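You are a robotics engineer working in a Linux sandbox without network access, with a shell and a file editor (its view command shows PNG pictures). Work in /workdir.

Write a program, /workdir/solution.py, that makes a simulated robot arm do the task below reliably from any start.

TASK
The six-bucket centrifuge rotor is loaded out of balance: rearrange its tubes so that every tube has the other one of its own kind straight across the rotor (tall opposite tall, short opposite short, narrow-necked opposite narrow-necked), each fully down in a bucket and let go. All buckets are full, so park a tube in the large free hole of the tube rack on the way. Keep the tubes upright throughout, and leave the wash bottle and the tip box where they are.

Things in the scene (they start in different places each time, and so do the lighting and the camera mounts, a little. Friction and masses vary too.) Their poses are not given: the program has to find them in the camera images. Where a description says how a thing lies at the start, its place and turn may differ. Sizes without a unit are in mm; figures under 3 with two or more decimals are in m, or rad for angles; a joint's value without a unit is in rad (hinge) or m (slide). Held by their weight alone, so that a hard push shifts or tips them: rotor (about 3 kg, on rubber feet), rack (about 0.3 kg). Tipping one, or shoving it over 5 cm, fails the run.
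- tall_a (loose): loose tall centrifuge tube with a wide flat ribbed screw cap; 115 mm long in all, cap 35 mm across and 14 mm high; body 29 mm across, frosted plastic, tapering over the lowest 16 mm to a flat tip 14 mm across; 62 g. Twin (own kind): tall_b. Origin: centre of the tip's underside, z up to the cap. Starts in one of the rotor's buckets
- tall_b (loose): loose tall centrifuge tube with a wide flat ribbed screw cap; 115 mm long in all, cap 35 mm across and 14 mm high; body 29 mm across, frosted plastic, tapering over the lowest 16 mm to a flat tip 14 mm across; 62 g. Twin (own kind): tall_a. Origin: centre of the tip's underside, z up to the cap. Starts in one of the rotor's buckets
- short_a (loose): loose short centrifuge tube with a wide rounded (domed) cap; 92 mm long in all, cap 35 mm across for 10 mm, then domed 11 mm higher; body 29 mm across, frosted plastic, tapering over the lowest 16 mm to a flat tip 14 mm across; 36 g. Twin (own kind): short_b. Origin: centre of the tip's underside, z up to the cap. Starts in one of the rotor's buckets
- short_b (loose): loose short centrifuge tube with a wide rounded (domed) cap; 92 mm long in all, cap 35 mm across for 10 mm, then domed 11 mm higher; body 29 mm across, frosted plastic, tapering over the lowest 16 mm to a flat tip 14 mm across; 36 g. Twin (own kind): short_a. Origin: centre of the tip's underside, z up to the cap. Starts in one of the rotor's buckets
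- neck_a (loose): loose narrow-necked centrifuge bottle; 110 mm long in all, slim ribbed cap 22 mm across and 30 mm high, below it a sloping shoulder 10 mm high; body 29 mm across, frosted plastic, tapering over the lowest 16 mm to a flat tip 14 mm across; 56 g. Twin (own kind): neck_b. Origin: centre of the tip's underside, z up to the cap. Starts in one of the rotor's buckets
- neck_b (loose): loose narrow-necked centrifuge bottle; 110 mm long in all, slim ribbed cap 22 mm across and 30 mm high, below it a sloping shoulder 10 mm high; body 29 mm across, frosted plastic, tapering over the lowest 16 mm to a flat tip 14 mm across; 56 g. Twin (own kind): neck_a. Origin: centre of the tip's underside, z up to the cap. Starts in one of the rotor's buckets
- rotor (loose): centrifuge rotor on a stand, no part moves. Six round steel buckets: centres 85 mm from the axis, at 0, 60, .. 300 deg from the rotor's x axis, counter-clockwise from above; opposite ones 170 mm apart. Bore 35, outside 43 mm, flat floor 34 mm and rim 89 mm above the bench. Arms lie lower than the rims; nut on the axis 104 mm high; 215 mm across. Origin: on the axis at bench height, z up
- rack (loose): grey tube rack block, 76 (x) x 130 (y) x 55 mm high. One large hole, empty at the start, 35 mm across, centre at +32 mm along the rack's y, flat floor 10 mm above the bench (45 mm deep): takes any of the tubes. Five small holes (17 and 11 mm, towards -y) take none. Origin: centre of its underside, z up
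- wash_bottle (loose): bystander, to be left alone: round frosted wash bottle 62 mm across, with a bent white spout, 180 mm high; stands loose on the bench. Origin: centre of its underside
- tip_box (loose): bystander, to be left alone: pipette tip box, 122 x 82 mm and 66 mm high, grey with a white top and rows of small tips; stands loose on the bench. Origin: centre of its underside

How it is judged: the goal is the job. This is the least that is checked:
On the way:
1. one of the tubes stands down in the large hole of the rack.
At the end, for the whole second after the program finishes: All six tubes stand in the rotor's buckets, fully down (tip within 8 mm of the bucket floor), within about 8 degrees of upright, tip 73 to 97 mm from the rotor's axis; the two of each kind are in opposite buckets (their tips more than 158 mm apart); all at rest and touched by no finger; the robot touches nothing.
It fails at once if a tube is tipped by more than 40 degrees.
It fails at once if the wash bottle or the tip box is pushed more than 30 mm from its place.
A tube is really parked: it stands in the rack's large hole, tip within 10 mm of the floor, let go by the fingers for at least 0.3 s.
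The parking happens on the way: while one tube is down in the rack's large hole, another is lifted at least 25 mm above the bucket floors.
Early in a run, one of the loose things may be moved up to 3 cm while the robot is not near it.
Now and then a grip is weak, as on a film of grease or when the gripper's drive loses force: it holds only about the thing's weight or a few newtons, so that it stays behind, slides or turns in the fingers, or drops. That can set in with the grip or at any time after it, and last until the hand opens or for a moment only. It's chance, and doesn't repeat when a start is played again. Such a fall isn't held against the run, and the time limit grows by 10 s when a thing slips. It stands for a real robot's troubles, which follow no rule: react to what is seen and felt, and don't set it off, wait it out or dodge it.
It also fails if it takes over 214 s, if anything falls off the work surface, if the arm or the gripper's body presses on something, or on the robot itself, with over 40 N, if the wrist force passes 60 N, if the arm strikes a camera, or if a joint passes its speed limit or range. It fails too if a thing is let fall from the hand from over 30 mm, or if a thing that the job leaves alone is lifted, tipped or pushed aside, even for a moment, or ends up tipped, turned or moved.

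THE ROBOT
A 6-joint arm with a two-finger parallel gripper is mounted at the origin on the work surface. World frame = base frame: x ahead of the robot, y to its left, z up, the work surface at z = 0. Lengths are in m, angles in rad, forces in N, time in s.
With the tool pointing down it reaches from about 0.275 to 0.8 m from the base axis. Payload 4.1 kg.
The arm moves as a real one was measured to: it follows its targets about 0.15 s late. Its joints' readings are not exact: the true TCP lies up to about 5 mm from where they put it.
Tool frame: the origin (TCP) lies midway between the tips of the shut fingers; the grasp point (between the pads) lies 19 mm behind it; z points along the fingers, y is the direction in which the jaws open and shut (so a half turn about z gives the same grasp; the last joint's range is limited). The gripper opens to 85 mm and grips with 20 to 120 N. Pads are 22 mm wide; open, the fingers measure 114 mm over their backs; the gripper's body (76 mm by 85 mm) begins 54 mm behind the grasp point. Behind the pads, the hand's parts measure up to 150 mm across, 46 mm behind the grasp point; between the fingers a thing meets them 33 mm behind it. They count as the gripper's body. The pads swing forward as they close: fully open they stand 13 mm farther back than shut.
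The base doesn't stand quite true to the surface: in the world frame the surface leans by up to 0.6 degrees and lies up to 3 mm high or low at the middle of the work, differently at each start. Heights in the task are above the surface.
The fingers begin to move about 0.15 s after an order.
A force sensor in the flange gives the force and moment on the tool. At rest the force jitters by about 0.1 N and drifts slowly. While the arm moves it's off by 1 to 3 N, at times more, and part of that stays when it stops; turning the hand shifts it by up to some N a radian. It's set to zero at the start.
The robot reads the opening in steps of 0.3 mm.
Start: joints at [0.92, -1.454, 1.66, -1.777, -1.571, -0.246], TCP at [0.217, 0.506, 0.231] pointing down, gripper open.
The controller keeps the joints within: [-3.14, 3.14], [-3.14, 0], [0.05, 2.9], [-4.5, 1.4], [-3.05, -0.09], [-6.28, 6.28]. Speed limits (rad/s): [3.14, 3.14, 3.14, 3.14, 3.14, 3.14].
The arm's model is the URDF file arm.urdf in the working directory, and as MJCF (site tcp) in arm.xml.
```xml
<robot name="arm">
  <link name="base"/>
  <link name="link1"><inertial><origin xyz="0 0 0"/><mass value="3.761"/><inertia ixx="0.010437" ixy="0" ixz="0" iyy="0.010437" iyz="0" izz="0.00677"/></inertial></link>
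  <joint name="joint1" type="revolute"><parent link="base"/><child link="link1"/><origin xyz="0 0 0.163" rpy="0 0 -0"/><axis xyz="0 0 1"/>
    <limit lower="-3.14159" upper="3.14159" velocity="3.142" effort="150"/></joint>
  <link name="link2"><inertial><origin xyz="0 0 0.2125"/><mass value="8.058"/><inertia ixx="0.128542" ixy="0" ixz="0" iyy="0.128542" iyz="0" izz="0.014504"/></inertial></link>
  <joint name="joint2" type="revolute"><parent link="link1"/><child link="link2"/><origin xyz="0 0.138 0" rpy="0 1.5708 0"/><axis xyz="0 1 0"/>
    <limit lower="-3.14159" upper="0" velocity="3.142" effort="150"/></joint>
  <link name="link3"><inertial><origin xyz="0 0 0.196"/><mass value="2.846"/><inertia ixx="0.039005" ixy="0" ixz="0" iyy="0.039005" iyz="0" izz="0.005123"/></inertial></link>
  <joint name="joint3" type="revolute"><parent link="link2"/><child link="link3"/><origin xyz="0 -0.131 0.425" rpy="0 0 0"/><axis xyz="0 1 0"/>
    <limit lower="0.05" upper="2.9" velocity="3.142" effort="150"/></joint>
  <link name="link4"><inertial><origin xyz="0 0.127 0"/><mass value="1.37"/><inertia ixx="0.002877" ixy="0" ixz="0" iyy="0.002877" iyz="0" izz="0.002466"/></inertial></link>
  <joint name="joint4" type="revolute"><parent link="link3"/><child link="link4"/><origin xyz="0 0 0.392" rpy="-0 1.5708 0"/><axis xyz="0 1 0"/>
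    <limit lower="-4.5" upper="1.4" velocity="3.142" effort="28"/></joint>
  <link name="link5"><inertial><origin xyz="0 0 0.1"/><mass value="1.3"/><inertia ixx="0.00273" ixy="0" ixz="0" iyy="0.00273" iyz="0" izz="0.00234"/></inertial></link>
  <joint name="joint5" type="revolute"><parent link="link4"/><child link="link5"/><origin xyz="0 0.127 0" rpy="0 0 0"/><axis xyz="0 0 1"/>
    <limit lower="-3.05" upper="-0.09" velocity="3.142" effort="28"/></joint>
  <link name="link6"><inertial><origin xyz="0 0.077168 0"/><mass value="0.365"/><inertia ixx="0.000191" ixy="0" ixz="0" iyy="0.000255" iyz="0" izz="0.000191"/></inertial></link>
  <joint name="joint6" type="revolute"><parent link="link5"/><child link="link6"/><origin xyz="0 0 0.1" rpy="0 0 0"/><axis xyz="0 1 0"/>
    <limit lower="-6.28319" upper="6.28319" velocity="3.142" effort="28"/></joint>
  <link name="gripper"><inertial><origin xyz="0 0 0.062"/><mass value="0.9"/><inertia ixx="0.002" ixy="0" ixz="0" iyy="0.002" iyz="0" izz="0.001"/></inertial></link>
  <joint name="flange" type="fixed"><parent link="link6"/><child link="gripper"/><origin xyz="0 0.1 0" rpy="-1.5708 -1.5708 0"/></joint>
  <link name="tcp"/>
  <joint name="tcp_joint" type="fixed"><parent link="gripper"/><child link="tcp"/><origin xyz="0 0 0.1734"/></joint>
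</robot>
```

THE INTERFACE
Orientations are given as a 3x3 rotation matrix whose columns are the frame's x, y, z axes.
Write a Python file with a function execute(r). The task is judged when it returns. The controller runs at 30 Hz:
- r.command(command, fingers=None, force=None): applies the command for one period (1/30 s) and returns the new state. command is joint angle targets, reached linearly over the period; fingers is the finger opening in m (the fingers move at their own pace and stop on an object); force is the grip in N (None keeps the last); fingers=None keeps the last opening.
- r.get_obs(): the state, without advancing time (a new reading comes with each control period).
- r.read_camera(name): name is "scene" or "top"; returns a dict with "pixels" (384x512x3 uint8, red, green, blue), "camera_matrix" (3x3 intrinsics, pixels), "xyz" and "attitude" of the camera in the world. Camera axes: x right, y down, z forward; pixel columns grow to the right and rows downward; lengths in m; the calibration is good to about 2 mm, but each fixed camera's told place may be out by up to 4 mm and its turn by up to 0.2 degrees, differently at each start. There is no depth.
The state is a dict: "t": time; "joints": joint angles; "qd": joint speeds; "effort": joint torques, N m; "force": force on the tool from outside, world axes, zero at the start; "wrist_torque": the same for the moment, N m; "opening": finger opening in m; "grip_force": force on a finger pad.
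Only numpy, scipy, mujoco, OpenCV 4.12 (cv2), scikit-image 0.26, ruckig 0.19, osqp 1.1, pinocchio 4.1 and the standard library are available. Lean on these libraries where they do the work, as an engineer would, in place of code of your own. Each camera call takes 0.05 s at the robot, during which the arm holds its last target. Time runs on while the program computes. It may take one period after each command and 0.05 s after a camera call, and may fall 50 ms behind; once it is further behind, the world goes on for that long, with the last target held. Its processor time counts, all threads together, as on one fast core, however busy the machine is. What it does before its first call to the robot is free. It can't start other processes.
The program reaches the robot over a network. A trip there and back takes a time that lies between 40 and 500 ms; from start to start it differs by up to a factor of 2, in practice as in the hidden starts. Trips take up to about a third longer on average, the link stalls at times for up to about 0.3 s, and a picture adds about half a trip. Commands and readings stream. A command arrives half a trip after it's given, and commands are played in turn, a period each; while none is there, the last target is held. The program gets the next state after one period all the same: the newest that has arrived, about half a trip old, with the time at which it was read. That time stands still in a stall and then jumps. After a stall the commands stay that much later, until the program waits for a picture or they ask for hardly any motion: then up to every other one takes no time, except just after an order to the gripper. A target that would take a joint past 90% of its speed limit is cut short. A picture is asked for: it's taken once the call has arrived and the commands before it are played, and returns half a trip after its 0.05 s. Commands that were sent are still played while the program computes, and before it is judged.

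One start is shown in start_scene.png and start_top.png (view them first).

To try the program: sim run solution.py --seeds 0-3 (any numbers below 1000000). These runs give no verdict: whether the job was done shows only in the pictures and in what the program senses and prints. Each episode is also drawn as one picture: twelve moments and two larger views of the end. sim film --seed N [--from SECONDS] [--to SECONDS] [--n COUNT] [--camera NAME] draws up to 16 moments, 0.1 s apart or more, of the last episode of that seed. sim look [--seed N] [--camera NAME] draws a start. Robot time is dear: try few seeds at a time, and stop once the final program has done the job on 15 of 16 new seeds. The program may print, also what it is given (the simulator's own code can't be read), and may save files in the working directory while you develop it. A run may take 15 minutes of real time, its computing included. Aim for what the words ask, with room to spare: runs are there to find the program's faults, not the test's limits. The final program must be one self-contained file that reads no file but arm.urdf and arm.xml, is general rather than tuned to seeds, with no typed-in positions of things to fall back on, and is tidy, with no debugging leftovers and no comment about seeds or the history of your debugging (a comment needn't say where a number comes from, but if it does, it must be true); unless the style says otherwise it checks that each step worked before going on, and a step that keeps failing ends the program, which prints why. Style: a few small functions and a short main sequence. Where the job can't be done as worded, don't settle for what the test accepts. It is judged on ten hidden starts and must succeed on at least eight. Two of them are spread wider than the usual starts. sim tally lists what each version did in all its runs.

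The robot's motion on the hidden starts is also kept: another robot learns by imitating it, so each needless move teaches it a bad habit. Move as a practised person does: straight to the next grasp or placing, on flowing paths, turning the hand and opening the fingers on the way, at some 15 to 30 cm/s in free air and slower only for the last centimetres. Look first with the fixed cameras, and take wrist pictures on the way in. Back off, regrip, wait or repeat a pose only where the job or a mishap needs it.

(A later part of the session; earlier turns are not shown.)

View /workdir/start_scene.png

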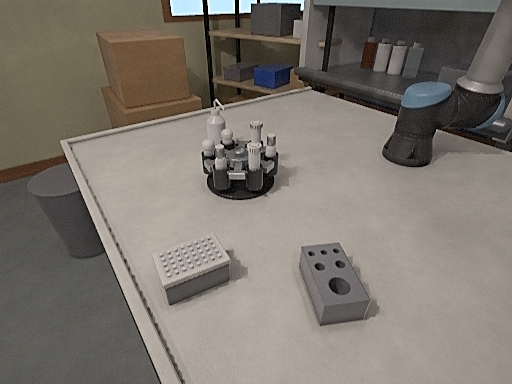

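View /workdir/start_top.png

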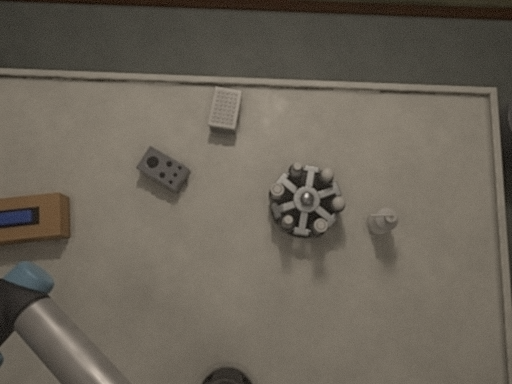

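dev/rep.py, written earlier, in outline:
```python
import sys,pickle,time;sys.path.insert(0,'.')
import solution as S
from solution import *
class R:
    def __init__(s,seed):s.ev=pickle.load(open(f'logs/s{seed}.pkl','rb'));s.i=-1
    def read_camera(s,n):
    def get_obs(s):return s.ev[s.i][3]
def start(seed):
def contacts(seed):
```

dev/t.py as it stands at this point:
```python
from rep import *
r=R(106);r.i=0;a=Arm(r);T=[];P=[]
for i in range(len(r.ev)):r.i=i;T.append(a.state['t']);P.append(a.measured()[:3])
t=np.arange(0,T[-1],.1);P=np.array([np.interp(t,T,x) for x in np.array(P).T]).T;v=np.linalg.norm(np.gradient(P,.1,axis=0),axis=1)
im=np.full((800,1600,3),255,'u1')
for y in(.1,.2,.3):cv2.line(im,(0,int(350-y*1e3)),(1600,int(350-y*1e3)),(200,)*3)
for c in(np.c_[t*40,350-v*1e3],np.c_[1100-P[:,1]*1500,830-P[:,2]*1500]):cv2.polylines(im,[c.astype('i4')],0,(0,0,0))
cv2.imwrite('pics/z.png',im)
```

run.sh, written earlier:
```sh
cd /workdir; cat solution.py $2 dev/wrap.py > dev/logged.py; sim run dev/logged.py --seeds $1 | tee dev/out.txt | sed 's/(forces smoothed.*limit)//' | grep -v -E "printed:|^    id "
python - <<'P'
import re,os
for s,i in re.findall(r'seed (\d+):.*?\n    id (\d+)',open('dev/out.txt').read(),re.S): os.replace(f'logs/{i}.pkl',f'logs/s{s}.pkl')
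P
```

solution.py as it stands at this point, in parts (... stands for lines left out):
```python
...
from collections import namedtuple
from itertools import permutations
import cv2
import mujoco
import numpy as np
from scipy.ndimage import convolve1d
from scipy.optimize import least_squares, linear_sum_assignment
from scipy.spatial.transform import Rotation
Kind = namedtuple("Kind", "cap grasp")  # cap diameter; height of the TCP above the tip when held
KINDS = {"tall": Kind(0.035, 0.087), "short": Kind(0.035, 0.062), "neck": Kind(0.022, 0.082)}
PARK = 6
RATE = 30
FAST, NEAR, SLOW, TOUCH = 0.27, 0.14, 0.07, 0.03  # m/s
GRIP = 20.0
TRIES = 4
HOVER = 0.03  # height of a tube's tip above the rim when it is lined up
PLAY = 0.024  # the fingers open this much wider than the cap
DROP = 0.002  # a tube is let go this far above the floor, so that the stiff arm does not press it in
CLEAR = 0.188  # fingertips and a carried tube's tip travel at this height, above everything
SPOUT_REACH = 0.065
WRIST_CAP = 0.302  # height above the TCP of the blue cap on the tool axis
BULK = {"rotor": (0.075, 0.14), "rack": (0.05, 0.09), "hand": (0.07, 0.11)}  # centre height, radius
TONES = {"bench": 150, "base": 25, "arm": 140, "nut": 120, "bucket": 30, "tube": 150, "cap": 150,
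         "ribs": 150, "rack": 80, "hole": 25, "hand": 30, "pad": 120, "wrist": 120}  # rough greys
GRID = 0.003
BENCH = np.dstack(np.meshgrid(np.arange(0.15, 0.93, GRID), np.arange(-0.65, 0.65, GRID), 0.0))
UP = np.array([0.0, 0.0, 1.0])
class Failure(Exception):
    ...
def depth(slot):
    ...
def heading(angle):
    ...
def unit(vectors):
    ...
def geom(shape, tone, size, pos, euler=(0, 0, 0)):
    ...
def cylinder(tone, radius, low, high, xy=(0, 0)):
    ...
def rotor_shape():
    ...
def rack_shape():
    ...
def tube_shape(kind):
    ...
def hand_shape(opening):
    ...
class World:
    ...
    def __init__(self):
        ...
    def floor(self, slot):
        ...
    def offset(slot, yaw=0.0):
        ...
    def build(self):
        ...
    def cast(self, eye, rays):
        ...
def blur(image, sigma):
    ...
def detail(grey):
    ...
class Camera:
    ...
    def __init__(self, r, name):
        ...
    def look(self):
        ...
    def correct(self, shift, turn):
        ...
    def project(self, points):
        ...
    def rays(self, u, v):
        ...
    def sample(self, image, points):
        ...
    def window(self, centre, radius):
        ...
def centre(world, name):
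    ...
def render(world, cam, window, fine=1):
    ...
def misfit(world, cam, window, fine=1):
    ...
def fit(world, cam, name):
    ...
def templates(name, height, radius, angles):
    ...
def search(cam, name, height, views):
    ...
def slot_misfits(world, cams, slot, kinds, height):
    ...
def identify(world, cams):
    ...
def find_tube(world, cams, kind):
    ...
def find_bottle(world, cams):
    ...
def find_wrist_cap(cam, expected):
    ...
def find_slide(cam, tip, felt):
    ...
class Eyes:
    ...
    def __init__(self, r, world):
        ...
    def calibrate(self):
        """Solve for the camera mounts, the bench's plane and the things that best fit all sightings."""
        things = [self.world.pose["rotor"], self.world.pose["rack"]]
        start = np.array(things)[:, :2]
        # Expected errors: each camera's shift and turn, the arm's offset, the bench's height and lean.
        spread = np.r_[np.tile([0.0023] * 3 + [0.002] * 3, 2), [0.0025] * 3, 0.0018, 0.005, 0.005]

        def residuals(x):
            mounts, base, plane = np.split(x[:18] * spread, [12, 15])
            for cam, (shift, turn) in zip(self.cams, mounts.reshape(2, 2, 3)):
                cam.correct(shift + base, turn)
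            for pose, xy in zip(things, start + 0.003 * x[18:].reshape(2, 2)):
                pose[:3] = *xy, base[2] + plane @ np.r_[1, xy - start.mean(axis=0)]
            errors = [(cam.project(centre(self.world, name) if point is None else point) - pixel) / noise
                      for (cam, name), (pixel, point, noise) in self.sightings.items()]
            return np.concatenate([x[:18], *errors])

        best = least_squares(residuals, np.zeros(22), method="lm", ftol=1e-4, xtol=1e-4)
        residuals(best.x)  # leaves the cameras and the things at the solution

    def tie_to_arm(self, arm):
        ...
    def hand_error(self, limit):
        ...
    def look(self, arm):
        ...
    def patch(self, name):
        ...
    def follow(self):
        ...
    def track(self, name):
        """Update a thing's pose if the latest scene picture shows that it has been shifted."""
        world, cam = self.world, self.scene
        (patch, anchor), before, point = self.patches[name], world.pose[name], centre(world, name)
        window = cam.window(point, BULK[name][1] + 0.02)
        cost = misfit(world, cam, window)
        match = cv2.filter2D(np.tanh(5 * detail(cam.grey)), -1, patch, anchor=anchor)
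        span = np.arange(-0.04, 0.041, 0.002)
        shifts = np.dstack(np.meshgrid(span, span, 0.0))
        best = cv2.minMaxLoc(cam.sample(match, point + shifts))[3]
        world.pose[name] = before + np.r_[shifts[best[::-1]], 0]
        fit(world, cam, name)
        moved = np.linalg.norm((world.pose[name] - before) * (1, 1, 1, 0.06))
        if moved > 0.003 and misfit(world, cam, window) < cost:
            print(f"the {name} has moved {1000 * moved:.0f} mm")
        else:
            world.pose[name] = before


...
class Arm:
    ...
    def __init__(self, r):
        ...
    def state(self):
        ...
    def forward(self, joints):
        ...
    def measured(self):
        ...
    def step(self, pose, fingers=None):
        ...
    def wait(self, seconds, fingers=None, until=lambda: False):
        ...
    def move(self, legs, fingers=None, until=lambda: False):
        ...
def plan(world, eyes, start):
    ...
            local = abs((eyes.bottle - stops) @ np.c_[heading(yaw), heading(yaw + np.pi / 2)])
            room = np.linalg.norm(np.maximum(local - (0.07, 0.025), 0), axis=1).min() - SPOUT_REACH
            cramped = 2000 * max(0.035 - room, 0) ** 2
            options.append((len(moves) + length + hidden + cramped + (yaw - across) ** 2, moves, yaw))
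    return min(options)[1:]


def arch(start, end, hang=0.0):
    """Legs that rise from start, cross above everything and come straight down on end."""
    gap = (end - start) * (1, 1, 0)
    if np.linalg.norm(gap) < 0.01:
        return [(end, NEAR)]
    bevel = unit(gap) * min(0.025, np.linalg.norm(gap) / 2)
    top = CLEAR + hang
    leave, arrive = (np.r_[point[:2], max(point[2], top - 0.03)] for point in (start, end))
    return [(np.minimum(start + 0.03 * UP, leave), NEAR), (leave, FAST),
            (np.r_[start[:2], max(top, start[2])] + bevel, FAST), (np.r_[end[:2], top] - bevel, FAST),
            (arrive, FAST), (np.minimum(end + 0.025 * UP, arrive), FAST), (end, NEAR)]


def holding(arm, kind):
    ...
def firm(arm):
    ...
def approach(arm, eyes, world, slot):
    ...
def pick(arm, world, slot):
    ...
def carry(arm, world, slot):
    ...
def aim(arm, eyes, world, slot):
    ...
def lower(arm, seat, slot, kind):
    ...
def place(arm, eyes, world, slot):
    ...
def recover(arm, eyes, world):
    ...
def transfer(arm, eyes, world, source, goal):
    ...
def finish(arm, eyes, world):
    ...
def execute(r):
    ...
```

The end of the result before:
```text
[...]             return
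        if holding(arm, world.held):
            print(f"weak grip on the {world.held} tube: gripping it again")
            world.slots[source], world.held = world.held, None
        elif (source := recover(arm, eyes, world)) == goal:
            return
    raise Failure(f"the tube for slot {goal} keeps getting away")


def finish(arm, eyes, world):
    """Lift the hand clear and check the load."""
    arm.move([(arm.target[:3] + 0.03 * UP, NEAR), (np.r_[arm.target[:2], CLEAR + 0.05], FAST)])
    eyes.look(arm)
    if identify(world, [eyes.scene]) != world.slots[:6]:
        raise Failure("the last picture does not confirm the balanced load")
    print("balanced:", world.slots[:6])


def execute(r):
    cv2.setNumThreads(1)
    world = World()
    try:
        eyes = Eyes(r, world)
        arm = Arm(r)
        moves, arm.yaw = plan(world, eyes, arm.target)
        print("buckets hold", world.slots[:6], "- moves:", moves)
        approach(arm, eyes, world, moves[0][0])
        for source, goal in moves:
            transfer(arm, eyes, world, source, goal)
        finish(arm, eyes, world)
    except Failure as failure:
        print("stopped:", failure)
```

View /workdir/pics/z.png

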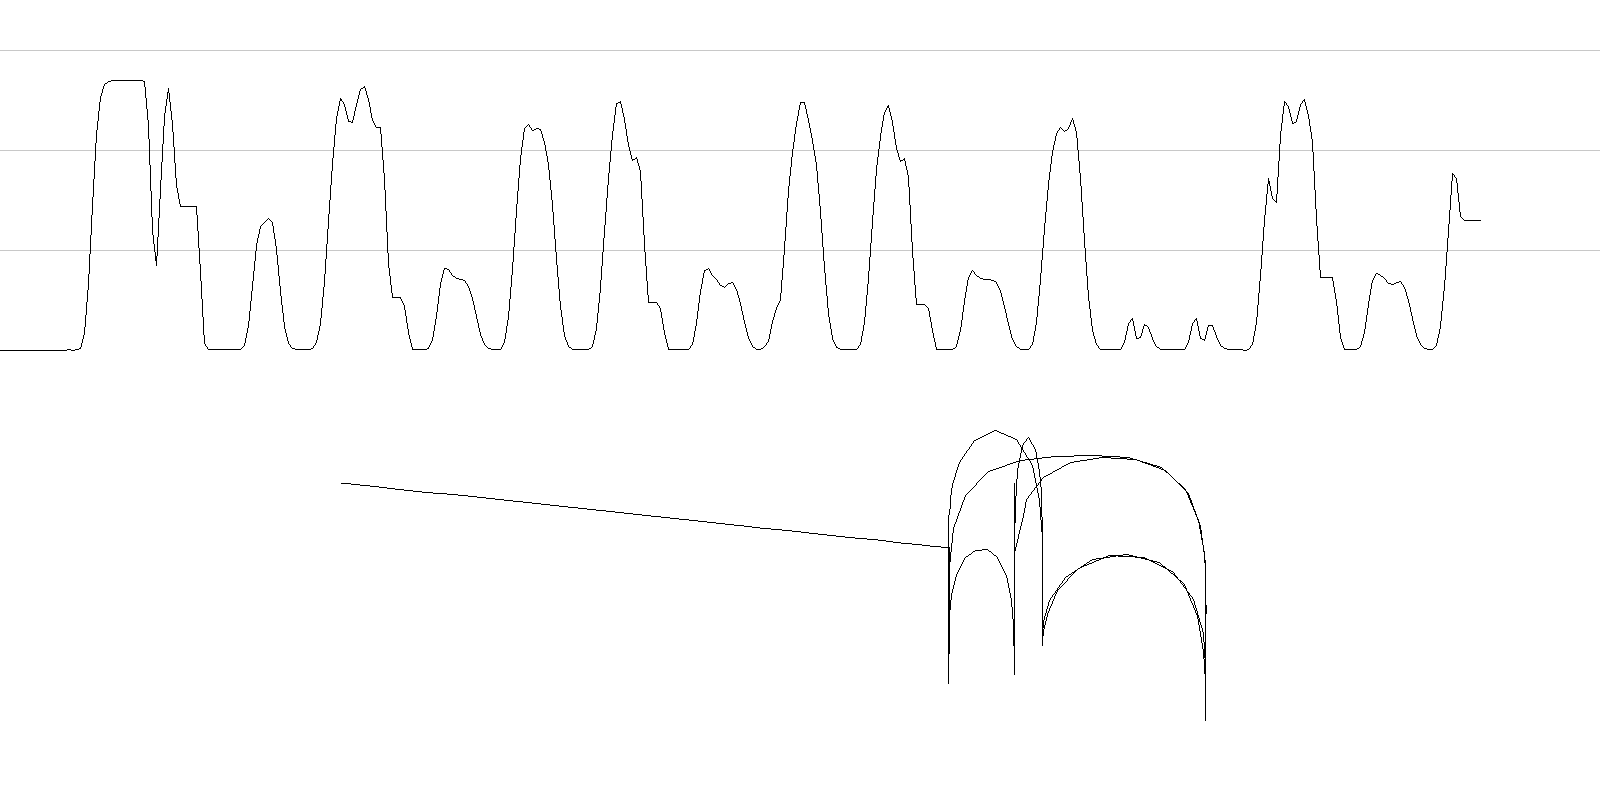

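```bash
cd /workdir; sed -i 's/^TRIES = 4/TRIES = 6/' solution.py; cat > dev/clr.py <<'E'
from rep import *
from scipy.signal import lfilter
class A(Arm):
    def __init__(s,p):s.target=np.r_[p,0];s.yaw=0;s.P=[]
    def step(s,p,f=None):s.target=p;s.P.append(p[:3])
worst={}
for yaw in np.radians(range(0,60,15)):
  for held in(0,1):
    for kind in KINDS:
      for i,j in permutations(range(7),2):
        w=World();w.pose=dict(rotor=np.r_[0,0,0,yaw],rack=np.r_[.165,-.032,0,0]);g=KINDS[kind].grasp
        a=A(w.floor(i)+g*UP);p0=a.target[:3];end=w.floor(j)+(g+held*(depth(j)+HOVER))*UP;a.move(arch(p0,end,g*held))
        P=lfilter([.25],[1,-.75],np.array(a.P+[end]*9)-p0,axis=0)+p0;op=KINDS[kind].cap+PLAY*(1-held)
        for k in range(6):
            own=k in(i,j)
            if own and held:continue
            top=.034+(dict(tall=.115,short=.092,neck=.11)[kind] if own else .115);r=KINDS[kind].cap/2 if own else .0175;d=P-w.floor(k)
            c={'finger':min(np.hypot(np.maximum(np.linalg.norm(np.maximum(abs(d[:,:2]+[s*(op/2+.00725),0])-[.00725,.011],0),axis=1)-r,0),np.maximum(P[:,2]+.001-top,0)).min() for s in(1,-1))}
            if held:c['tube']=np.hypot(np.maximum(np.linalg.norm(d[:,:2],axis=1)-r-.0145,0),np.maximum(P[:,2]-g-top,0)).min()
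            for n,v in c.items():worst[n,held,own]=min(worst.get((n,held,own),(9,)),(round(v,4),kind,i,j))
print(worst)
E
python dev/clr.py
```

```text
{('finger', 0, True): (np.float64(0.0045), 'tall', 6, 3), ('finger', 0, False): (np.float64(0.0083), 'short', 3, 6), ('finger', 1, False): (np.float64(0.0304), 'short', 1, 6), ('tube', 1, False): (np.float64(0.0307), 'neck', 6, 3)}
```

```bash
cd /workdir; python - <<'E'
s=open('solution.py').read()
a='''def arch(start, end, hang=0.0):
    """Legs that rise from start, cross above everything and come straight down on end."""'''
assert a in s
s=s.replace(a,'''def arch(start, end, hang=0.018):
    """Legs that rise from start, cross above everything and come straight down on end.

    `hang` is the room needed below the TCP: for a held tube, or for open fingers to round a cap.
    """''').replace("# fingertips and a carried tube's tip travel at this height, above everything","# a height above everything on the bench")
open('solution.py','w').write(s)
E
sed -i 's/arch(p0,end,g\*held)/arch(p0,end,*[g]*held)/' dev/clr.py; python dev/clr.py; sim run solution.py --seeds 2000-2007 | sed 's/(forces smoothed.*limit)//' | grep -v -E "printed:|buckets hold"
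```

```text
{('finger', 0, True): (np.float64(0.0082), 'tall', 6, 2), ('finger', 0, False): (np.float64(0.0136), 'short', 2, 6), ('finger', 1, False): (np.float64(0.0304), 'short', 1, 6), ('tube', 1, False): (np.float64(0.0307), 'neck', 6, 3)}
seed 2000: ran (35.92 s, 1.72 s of it while the program computed)
  peaks : {'wrist_N': 2.1, 'joint_speed': 0.25}
    the rack has moved 18 mm
    the rack has moved 66 mm
    the tall tube got away
    stopped: the tall tube fell outside the buckets and the rack
seed 2001: ran (41.16 s, 1.4 s of it while the program computed)
  peaks : {'wrist_N': 4.05, 'joint_speed': 0.24}
    the rack has moved 17 mm
    weak grip on the neck tube: gripping it again
    balanced: ['short', 'neck', 'tall', 'short', 'neck', 'tall']
seed 2002: ran (36.61 s, 1.71 s of it while the program computed)
  peaks : {'wrist_N': 2.01, 'joint_speed': 0.25}
    the rack has moved 21 mm
    balanced: ['short', 'neck', 'tall', 'short', 'neck', 'tall']
seed 2003: ran (39.78 s, 1.15 s of it while the program computed)
  peaks : {'wrist_N': 2.36, 'joint_speed': 0.23}
    the rack has moved 22 mm
    balanced: ['tall', 'short', 'neck', 'tall', 'short', 'neck']
seed 2004: ran (38.58 s, 1.02 s of it while the program computed)
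  peaks : {'wrist_N': 2.03, 'joint_speed': 0.23}
    the rack has moved 29 mm
    balanced: ['neck', 'tall', 'short', 'neck', 'tall', 'short']
seed 2005: ran (43.36 s, 1.17 s of it while the program computed)
  peaks : {'wrist_N': 1.79, 'joint_speed': 0.21}
    the rack has moved 24 mm
    balanced: ['short', 'neck', 'tall', 'short', 'neck', 'tall']
seed 2006: ran (42.0 s, 1.35 s of it while the program computed)
  peaks : {'wrist_N': 2.05, 'joint_speed': 0.25}
    the rack has moved 22 mm
    the short tube got away
    balanced: ['neck', 'tall', 'short', 'neck', 'tall', 'short']
seed 2007: ran (39.98 s, 1.32 s of it while the program computed)
  peaks : {'wrist_N': 2.28, 'joint_speed': 0.22}
    the rack has moved 28 mm
    balanced: ['tall', 'short', 'neck', 'tall', 'short', 'neck']
seed 2000 drawn, picture: /workdir/pics/film_49_2000.png
seed 2001 drawn, picture: /workdir/pics/film_49_2001.png
seed 2002 drawn, picture: /workdir/pics/film_49_2002.png
seed 2003 drawn, picture: /workdir/pics/film_49_2003.png
seed 2004 drawn, picture: /workdir/pics/film_49_2004.png
seed 2005 drawn, picture: /workdir/pics/film_49_2005.png
seed 2006 drawn, picture: /workdir/pics/film_49_2006.png
seed 2007 drawn, picture: /workdir/pics/film_49_2007.png
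8 run
```

View /workdir/pics/film_49_2000.png

```bash
cd /workdir; bash dev/run.sh 2000
```

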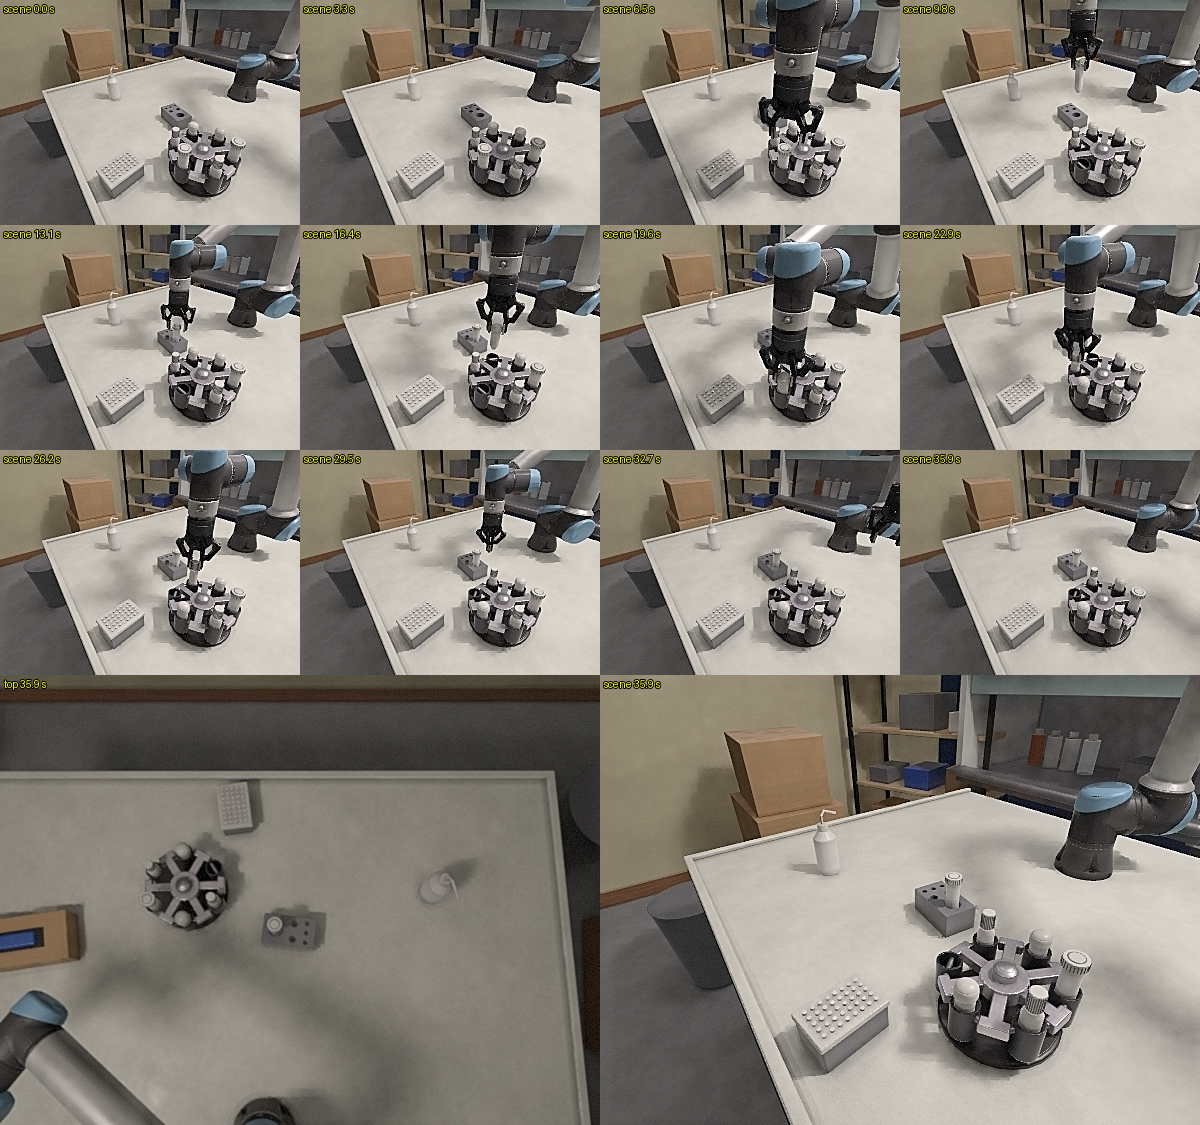

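```text
seed 2000: ran (35.76 s, 1.62 s of it while the program computed)
  peaks : {'wrist_N': 2.06, 'joint_speed': 0.27}
    buckets hold ['tall', 'neck', 'tall', 'short', 'short', 'neck'] - moves: [(0, 6), (4, 0), (5, 4), (6, 5)]
    the rack has moved 17 mm
    the rack has moved 78 mm
    the rack has moved 62 mm
    the tall tube got away
    stopped: the tall tube fell outside the buckets and the rack
seed 2000 drawn, picture: /workdir/pics/film_50_2000.png
1 run
```

```bash
cd /workdir; python - <<'E'
s=open('solution.py').read()
def rep(a,b):
    global s
    assert s.count(a)==1,a
    s=s.replace(a,b)
a=s.index("        (patch, anchor), before, point");b=s.index("            print(f\"the {name} has moved")
s=s[:a]+'''        (patch, anchor), origin, before = self.patches[name], self.origins[name], world.pose[name]
        window = cam.window(centre(world, name), BULK[name][1] + 0.02)
        hand = world.pose.pop("hand")
        whole = render(world, cam, window)[2] == name
        world.pose["hand"] = hand
        covered = blur(render(world, cam, window)[2] == "hand", 1.5) > 0.1
        if np.sum(covered & whole) >= 0.5 * np.sum(whole):
            return
        cost, image = misfit(world, cam, window), np.tanh(5 * detail(cam.grey))
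        image[window][covered] = 0
        span = np.arange(-0.036, 0.037, 0.002)
        spots = origin + np.dstack(np.meshgrid(span, span, 0.0))
        match = cam.sample(cv2.filter2D(image, -1, patch, anchor=anchor), spots + BULK[name][0] * UP)
        world.pose[name] = np.r_[spots.reshape(-1, 3)[match.argmax()], before[3]]
        fit(world, cam, name)
        moved = np.linalg.norm((world.pose[name] - before) * (1, 1, 1, 0.06))
        plausible = np.linalg.norm(world.pose[name][:3] - origin) < 0.045
        if moved > 0.003 and plausible and misfit(world, cam, window) < cost - 0.02:
'''+s[b:]
rep("things at the solution\n","things at the solution\n        self.origins = {\"rotor\": things[0][:3].copy(), \"rack\": things[1][:3].copy()}\n")
rep("shows that it has been shifted.","shows it well, and shifted.")
open('solution.py','w').write(s)
E
cat > dev/t.py <<'E'
from rep import *
rng=np.random.default_rng(1)
for s in [2000,*range(11),*range(100,108)]:
    S.print=lambda*a:M.append(a[0][4:9]+a[0][-6:-3]);M=[]
    r,w,e,a,m=start(s);e.tie_to_arm(a);e.follow();E=[];C=[]
    def stress():
        pr=S.print;S.print=lambda*a:0
        for n in('rotor','rack'):
            p=w.pose[n].copy();er=[];win=e.scene.window(centre(w,n),BULK[n][1]+.02);h=w.pose.pop('hand');wh=render(w,e.scene,win)[2]==n;w.pose['hand']=h
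            C.append(int(100*(blur(render(w,e.scene,win)[2]=='hand',1.5)>.1)[wh].mean()))
            for k in range(4):
                w.pose[n]=p+np.r_[heading(rng.uniform(0,7))*rng.uniform(.008,.03),rng.uniform(-.1,.1)];e.track(n);er.append(np.linalg.norm((w.pose[n]-p)*[1,1,1,.05])*1e3)
            w.pose[n]=p;E.append(max(er))
        S.print=pr
    stress()
    for src,dst in m:
        w.held=w.slots[src];w.slots[src]=None;g=w.hang=KINDS[w.held].grasp;e.look(a);e.follow();stress()
        if s<4:e.look(a)
        w.slots[dst],w.held=w.held,None
    print(s,M,'rotor',np.array(E[::2]),C[::2],'rack',np.array(E[1::2]),C[1::2])
E
OMP_NUM_THREADS=1 python dev/t.py
```

```text
2000 ['rack  17'] rotor [0.2 0.2 0.3 0.3 0.3] [2, 0, 12, 0, 0] rack [25.4  0.3 26.5  0.8  1.4] [64, 3, 76, 0, 0]
0 ['rack  17'] rotor [ 0.8 25.4  0.6  0.7  0.5] [1, 63, 1, 13, 6] rack [0.1 0.5 0.4 0.5 0.1] [0, 4, 0, 0, 0]
1 ['rack  26'] rotor [0.4 0.3 0.2 0.4 0.5] [0, 0, 0, 0, 11] rack [0.1 0.8 0.4 0.7 0.8] [0, 11, 0, 0, 0]
2 ['rack  18'] rotor [1.1 1.6 1.8 1.6 1.4] [1, 0, 6, 0, 0] rack [0.  1.8 0.4 0.4 0.2] [0, 12, 0, 0, 0]
3 ['rack  23'] rotor [0.3 0.3 0.4 0.4 0.4] [3, 0, 11, 0, 0] rack [ 0.2  0.3  0.2  0.5 15.5] [0, 16, 0, 0, 33]
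4 ['rack  20'] rotor [ 1.3 21.7  1.3  1.3  1.3] [0, 58, 0, 5, 0] rack [0.1 0.3 0.6 0.5 0.1] [0, 17, 0, 0, 0]
5 ['rack  28'] rotor [0.5 0.4 0.4 0.4 0.5] [0, 0, 0, 0, 6] rack [0.8 0.1 0.6 1.4 0.8] [0, 5, 0, 0, 0]
6 ['rack  24'] rotor [0.2 0.2 0.3 0.3 0.2] [0, 0, 1, 6, 0] rack [0.1 0.2 0.4 0.5 0.5] [0, 5, 0, 0, 0]
7 ['rack  15'] rotor [0.7 0.6 0.6 0.7 0.8] [0, 0, 0, 0, 0] rack [0.1 0.1 0.4 0.5 0.4] [0, 0, 0, 0, 29]
8 ['rack  16'] rotor [0.7 0.8 0.8 0.8 0.6] [0, 0, 3, 0, 0] rack [0.1 0.2 0.4 0.7 0.4] [0, 4, 0, 0, 0]
9 ['rack  20'] rotor [0.1 0.1 0.1 0.1 0.1] [0, 0, 0, 0, 6] rack [0.  0.6 0.7 1.3 0.8] [0, 0, 0, 13, 33]
10 ['rack  21'] rotor [0.4 0.4 0.2 0.3 0.4] [0, 0, 0, 11, 0] rack [0.1 0.3 0.3 0.3 0.1] [0, 3, 0, 0, 0]
100 ['rack  22'] rotor [0.8 0.7 0.7 0.6 0.7] [0, 0, 0, 9, 5] rack [0.  0.3 0.3 0.3 0.1] [0, 2, 0, 0, 0]
101 ['rack  23'] rotor [0.3 0.5 0.3 0.5 0.2] [0, 0, 0, 0, 0] rack [0.2 0.2 2.  2.  0.2] [0, 10, 0, 0, 0]
102 ['rack  23'] rotor [0.8 0.8 1.  0.9 1.1] [0, 0, 0, 13, 6] rack [0.1 0.3 0.4 0.6 0.1] [0, 1, 0, 0, 0]
103 ['rack  16'] rotor [0.3 0.5 0.1 0.2 0.4] [0, 0, 0, 0, 0] rack [0.  0.5 0.7 0.8 0.5] [0, 2, 0, 0, 0]
104 ['rack  24'] rotor [0.6 0.6 0.7 0.6 0.6] [0, 0, 6, 8, 2] rack [0.  0.7 0.4 0.3 0.2] [0, 3, 0, 0, 0]
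105 ['rack  26'] rotor [0.8 0.4 0.5 1.1 0.8] [0, 0, 0, 10, 3] rack [0.1 0.1 0.3 0.3 0.1] [0, 4, 0, 0, 0]
106 ['rack  28'] rotor [0.5 0.6 0.5 0.5 0.5] [1, 0, 5, 0, 0] rack [ 0.2  0.7  0.3 33.2  1.6] [15, 13, 3, 0, 0]
107 ['rack  26'] rotor [0.9 0.9 0.9 0.7 0.7] [0, 0, 7, 11, 0] rack [0.  0.6 0.4 0.4 0. ] [0, 1, 0, 0, 0]
```

```bash
cd /workdir; sed -i 's/>= 0.5 \* np.sum(whole)/>= 0.4 * np.sum(whole)/' solution.py; for r in 3000-3007 3008-3015; do sim run solution.py --seeds $r | sed 's/(forces smoothed.*limit)//' | grep -v -E "printed:|buckets hold|drawn" | tee dev/last.txt; grep -q -E "stopped:|Traceback" dev/last.txt && break; done
python - <<'E'
import glob,cv2,numpy as np
f=sorted(glob.glob('/workdir/pics/film_*_30??.png'),key=lambda x:x[-8:]);ims=[]
for x in f:
    im=cv2.resize(cv2.imread(x)[790:1090,750:1150],(500,375),interpolation=cv2.INTER_CUBIC);cv2.putText(im,x[-8:-4],(5,365),0,.8,(0,0,255),2);ims.append(im)
ims+=[ims[0]*0]*16
cv2.imwrite('/workdir/pics/z.png',np.vstack([np.hstack(ims[i*4:i*4+4]) for i in range(4)]))
E
```

View /workdir/pics/z.png

```text
seed 3000: ran (37.9 s, 1.11 s of it while the program computed)
  peaks : {'wrist_N': 3.56, 'joint_speed': 0.23}
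    the rack has moved 16 mm
    balanced: ['neck', 'tall', 'short', 'neck', 'tall', 'short']
seed 3001: ran (39.41 s, 1.99 s of it while the program computed)
  peaks : {'wrist_N': 2.18, 'joint_speed': 0.22}
    the rack has moved 23 mm
    balanced: ['neck', 'tall', 'short', 'neck', 'tall', 'short']
seed 3002: ran (39.34 s, 1.64 s of it while the program computed)
  peaks : {'wrist_N': 1.93, 'joint_speed': 0.23}
    the rack has moved 26 mm
    balanced: ['short', 'neck', 'tall', 'short', 'neck', 'tall']
seed 3003: ran (41.06 s, 1.63 s of it while the program computed)
  peaks : {'wrist_N': 2.49, 'joint_speed': 0.21}
    the rack has moved 20 mm
    balanced: ['tall', 'short', 'neck', 'tall', 'short', 'neck']
seed 3004: ran (38.84 s, 1.33 s of it while the program computed)
  peaks : {'wrist_N': 2.98, 'joint_speed': 0.25}
    the rack has moved 28 mm
    balanced: ['short', 'neck', 'tall', 'short', 'neck', 'tall']
seed 3005: ran (41.43 s, 1.76 s of it while the program computed)
  peaks : {'wrist_N': 32.4, 'joint_speed': 0.22}
    the rack has moved 30 mm
    weak grip on the short tube: gripping it again
    balanced: ['tall', 'short', 'neck', 'tall', 'short', 'neck']
seed 3006: ran (38.68 s, 1.54 s of it while the program computed)
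  peaks : {'wrist_N': 2.86, 'joint_speed': 0.24}
    the rack has moved 24 mm
    weak grip on the short tube: gripping it again
    balanced: ['short', 'neck', 'tall', 'short', 'neck', 'tall']
seed 3007: ran (38.73 s, 1.51 s of it while the program computed)
  peaks : {'wrist_N': 37.89, 'joint_speed': 0.22}
    the rack has moved 20 mm
    balanced: ['short', 'neck', 'tall', 'short', 'neck', 'tall']
8 run
seed 3008: ran (42.11 s, 1.56 s of it while the program computed)
  peaks : {'wrist_N': 1.43, 'joint_speed': 0.25}
    the rack has moved 23 mm
    the neck tube got away
    balanced: ['tall', 'short', 'neck', 'tall', 'short', 'neck']
seed 3009: ran (37.89 s, 1.68 s of it while the program computed)
  peaks : {'wrist_N': 2.02, 'joint_speed': 0.25}
    the rack has moved 19 mm
    balanced: ['short', 'neck', 'tall', 'short', 'neck', 'tall']
seed 3010: ran (37.9 s, 1.82 s of it while the program computed)
  peaks : {'wrist_N': 1.84, 'joint_speed': 0.23}
    the rack has moved 17 mm
    balanced: ['tall', 'short', 'neck', 'tall', 'short', 'neck']
seed 3011: ran (37.13 s, 1.5 s of it while the program computed)
  peaks : {'wrist_N': 2.19, 'joint_speed': 0.24}
    the rack has moved 23 mm
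    balanced: ['short', 'neck', 'tall', 'short', 'neck', 'tall']
seed 3012: ran (42.17 s, 1.43 s of it while the program computed)
  peaks : {'wrist_N': 1.85, 'joint_speed': 0.24}
    the rack has moved 27 mm
    weak grip on the neck tube: gripping it again
    balanced: ['short', 'neck', 'tall', 'short', 'neck', 'tall']
seed 3013: ran (38.38 s, 1.26 s of it while the program computed)
  peaks : {'wrist_N': 2.15, 'joint_speed': 0.22}
    the rack has moved 18 mm
    balanced: ['neck', 'tall', 'short', 'neck', 'tall', 'short']
seed 3014: ran (39.68 s, 1.38 s of it while the program computed)
  peaks : {'wrist_N': 1.75, 'joint_speed': 0.21}
    the rack has moved 20 mm
    balanced: ['short', 'neck', 'tall', 'short', 'neck', 'tall']
seed 3015: ran (38.98 s, 1.35 s of it while the program computed)
  peaks : {'wrist_N': 2.07, 'joint_speed': 0.22}
    the rack has moved 16 mm
    weak grip on the short tube: gripping it again
    balanced: ['neck', 'tall', 'short', 'neck', 'tall', 'short']
8 run
```

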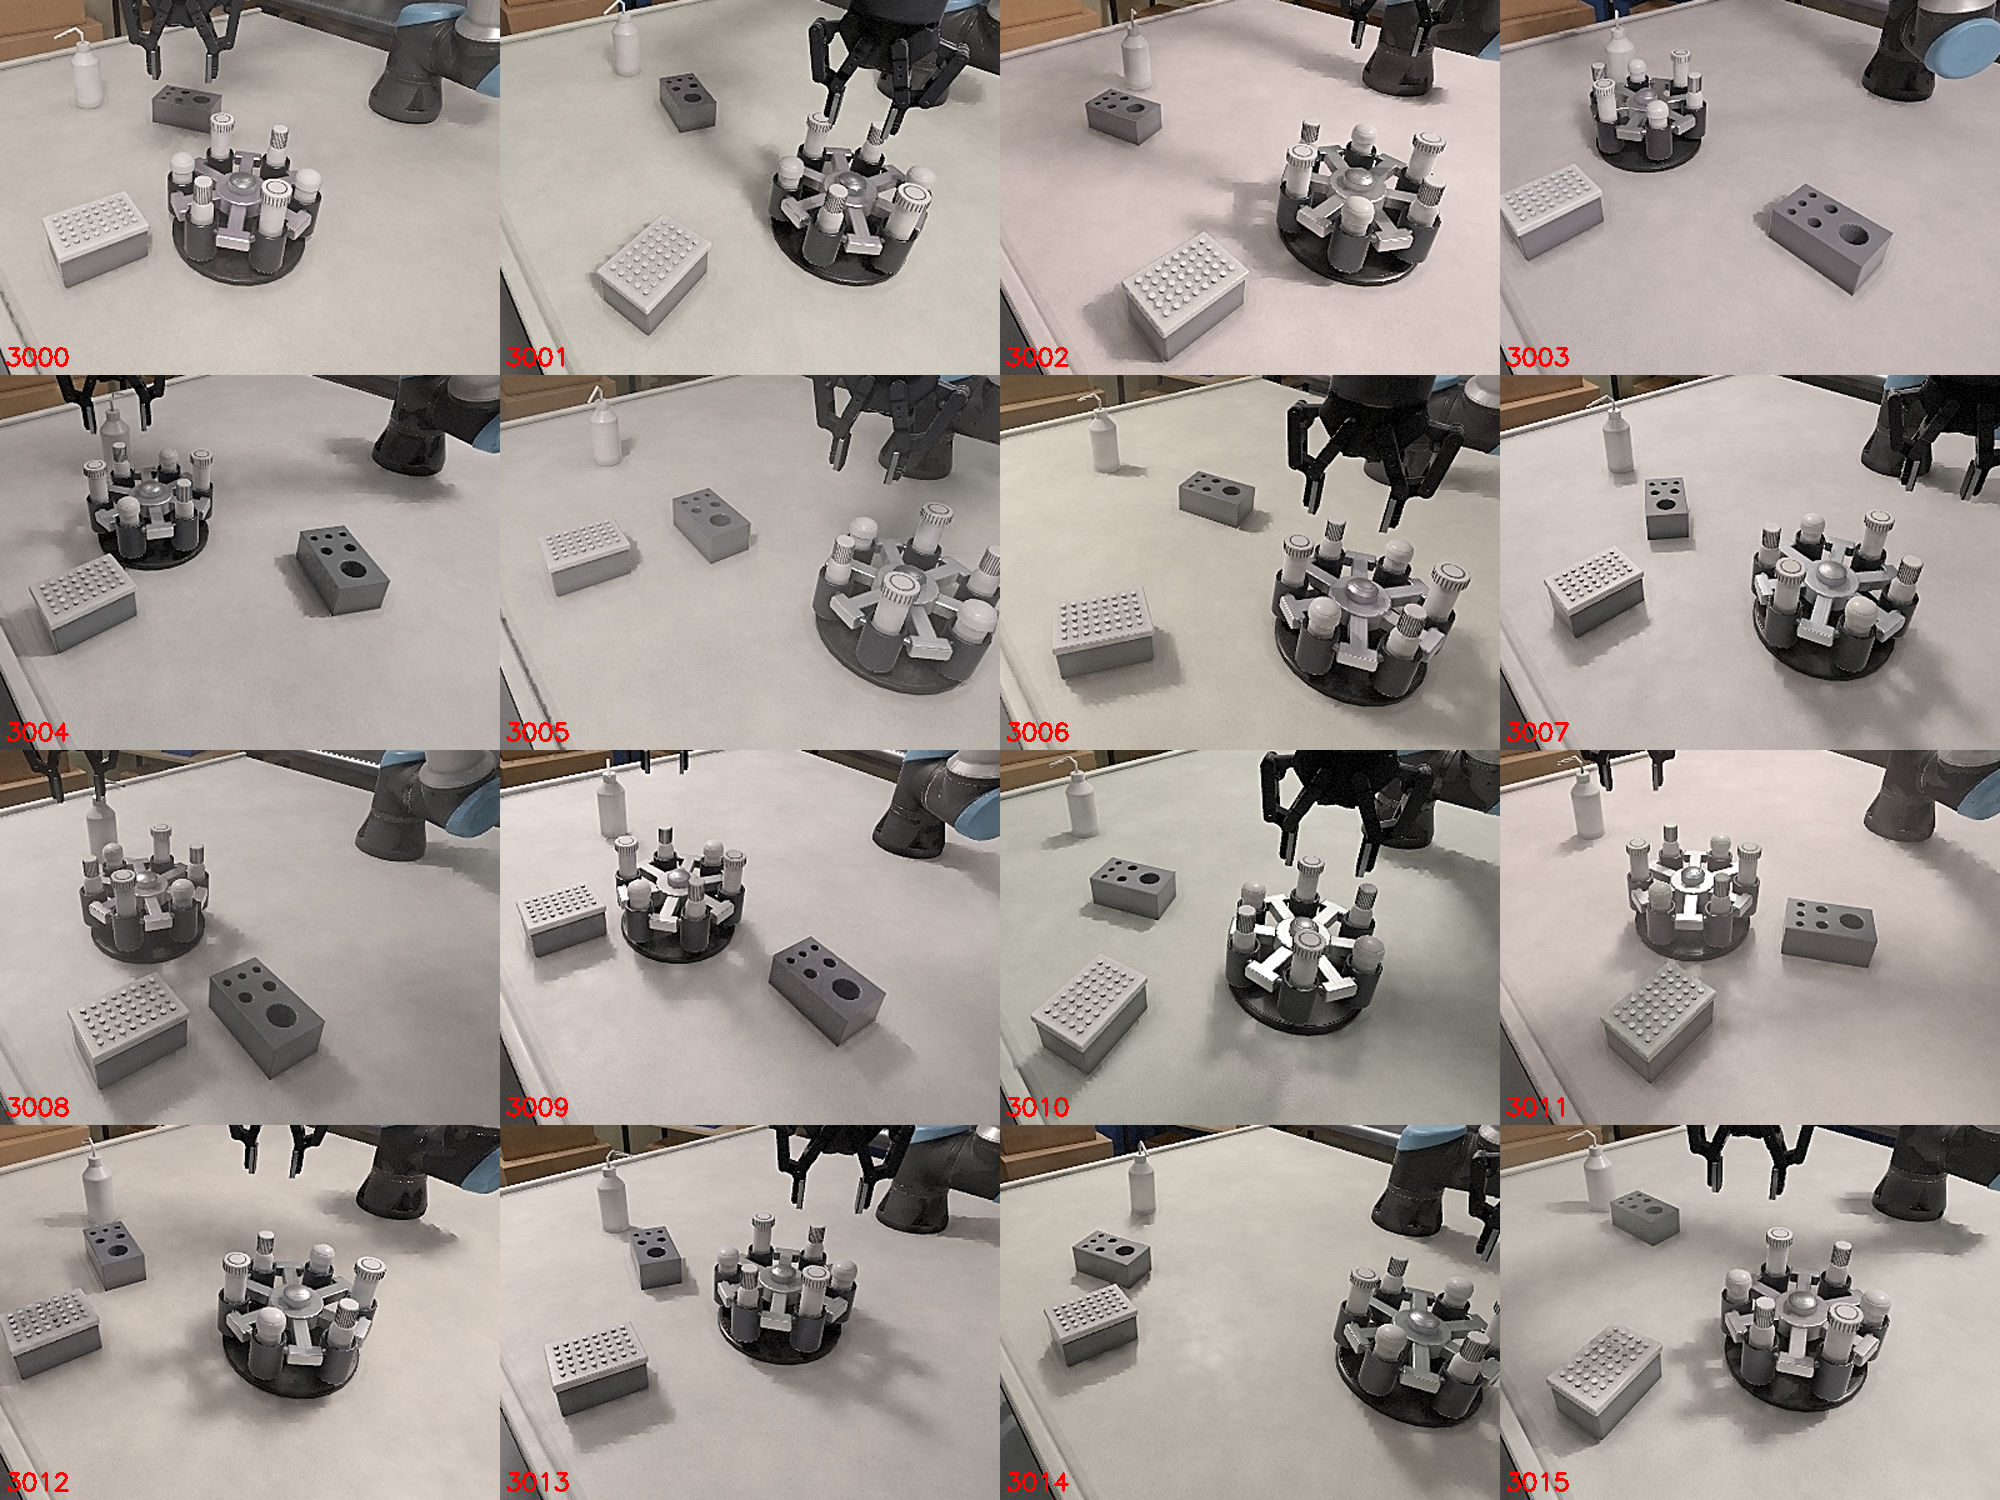

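```bash
cd /workdir; sim tally | tail -40; grep -n -i -E "seed|pickle|open\(|debug|imwrite" solution.py; grep -n "print(" solution.py; rm -rf __pycache__
```

```text
version 1, dev/cap.py: 2 runs, on seeds 0-1; peak wrist force 0 N, highest fall 0 mm, largest shift of a thing to be left alone 0 mm
version 2, dev/cap.py: 14 runs, on seeds 2-15; peak wrist force 0 N, highest fall 0 mm, largest shift of a thing to be left alone 0 mm
version 3, dev/exp1.py: 2 runs, on seeds 0-1; peak wrist force 12 N, highest fall 0 mm, largest shift of a thing to be left alone 0 mm
version 4, dev/logged.py: 4 runs, on seeds 0-3; peak wrist force 52 N, highest fall 0 mm, largest shift of a thing to be left alone 0 mm
version 5, dev/logged.py: 8 runs, on seeds 4-11; peak wrist force 2 N, highest fall 8 mm, largest shift of a thing to be left alone 0 mm
version 6, dev/logged.py: 8 runs, on seeds 100-107; peak wrist force 2 N, highest fall 3 mm, largest shift of a thing to be left alone 0 mm
version 7, dev/logged.py: 3 runs, on seeds 13-15; peak wrist force 2 N, highest fall 8 mm, largest shift of a thing to be left alone 0 mm
version 8, solution.py: 8 runs, on seeds 2000-2007; peak wrist force 4 N, highest fall 5 mm, largest shift of a thing to be left alone 0 mm
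version 9, dev/logged.py: 1 runs, on seeds 2000; peak wrist force 2 N, highest fall 1 mm, largest shift of a thing to be left alone 0 mm
version 10, solution.py as it stands: 16 runs, on seeds 3000-3015; peak wrist force 38 N, highest fall 7 mm, largest shift of a thing to be left alone 0 mm
480:            print(f"the {name} has moved {1000 * moved:.0f} mm")
646:        print(f"the tube hangs {1000 * slide:.0f} mm low")
661:    print(f"stopped {1000 * (height - seat[2]):.0f} mm early in slot {slot}")
684:    print(f"the {kind} tube got away")
707:            print(f"weak grip on the {world.held} tube: gripping it again")
720:    print("balanced:", world.slots[:6])
730:        print("buckets hold", world.slots[:6], "- moves:", moves)
736:        print("stopped:", failure)
```

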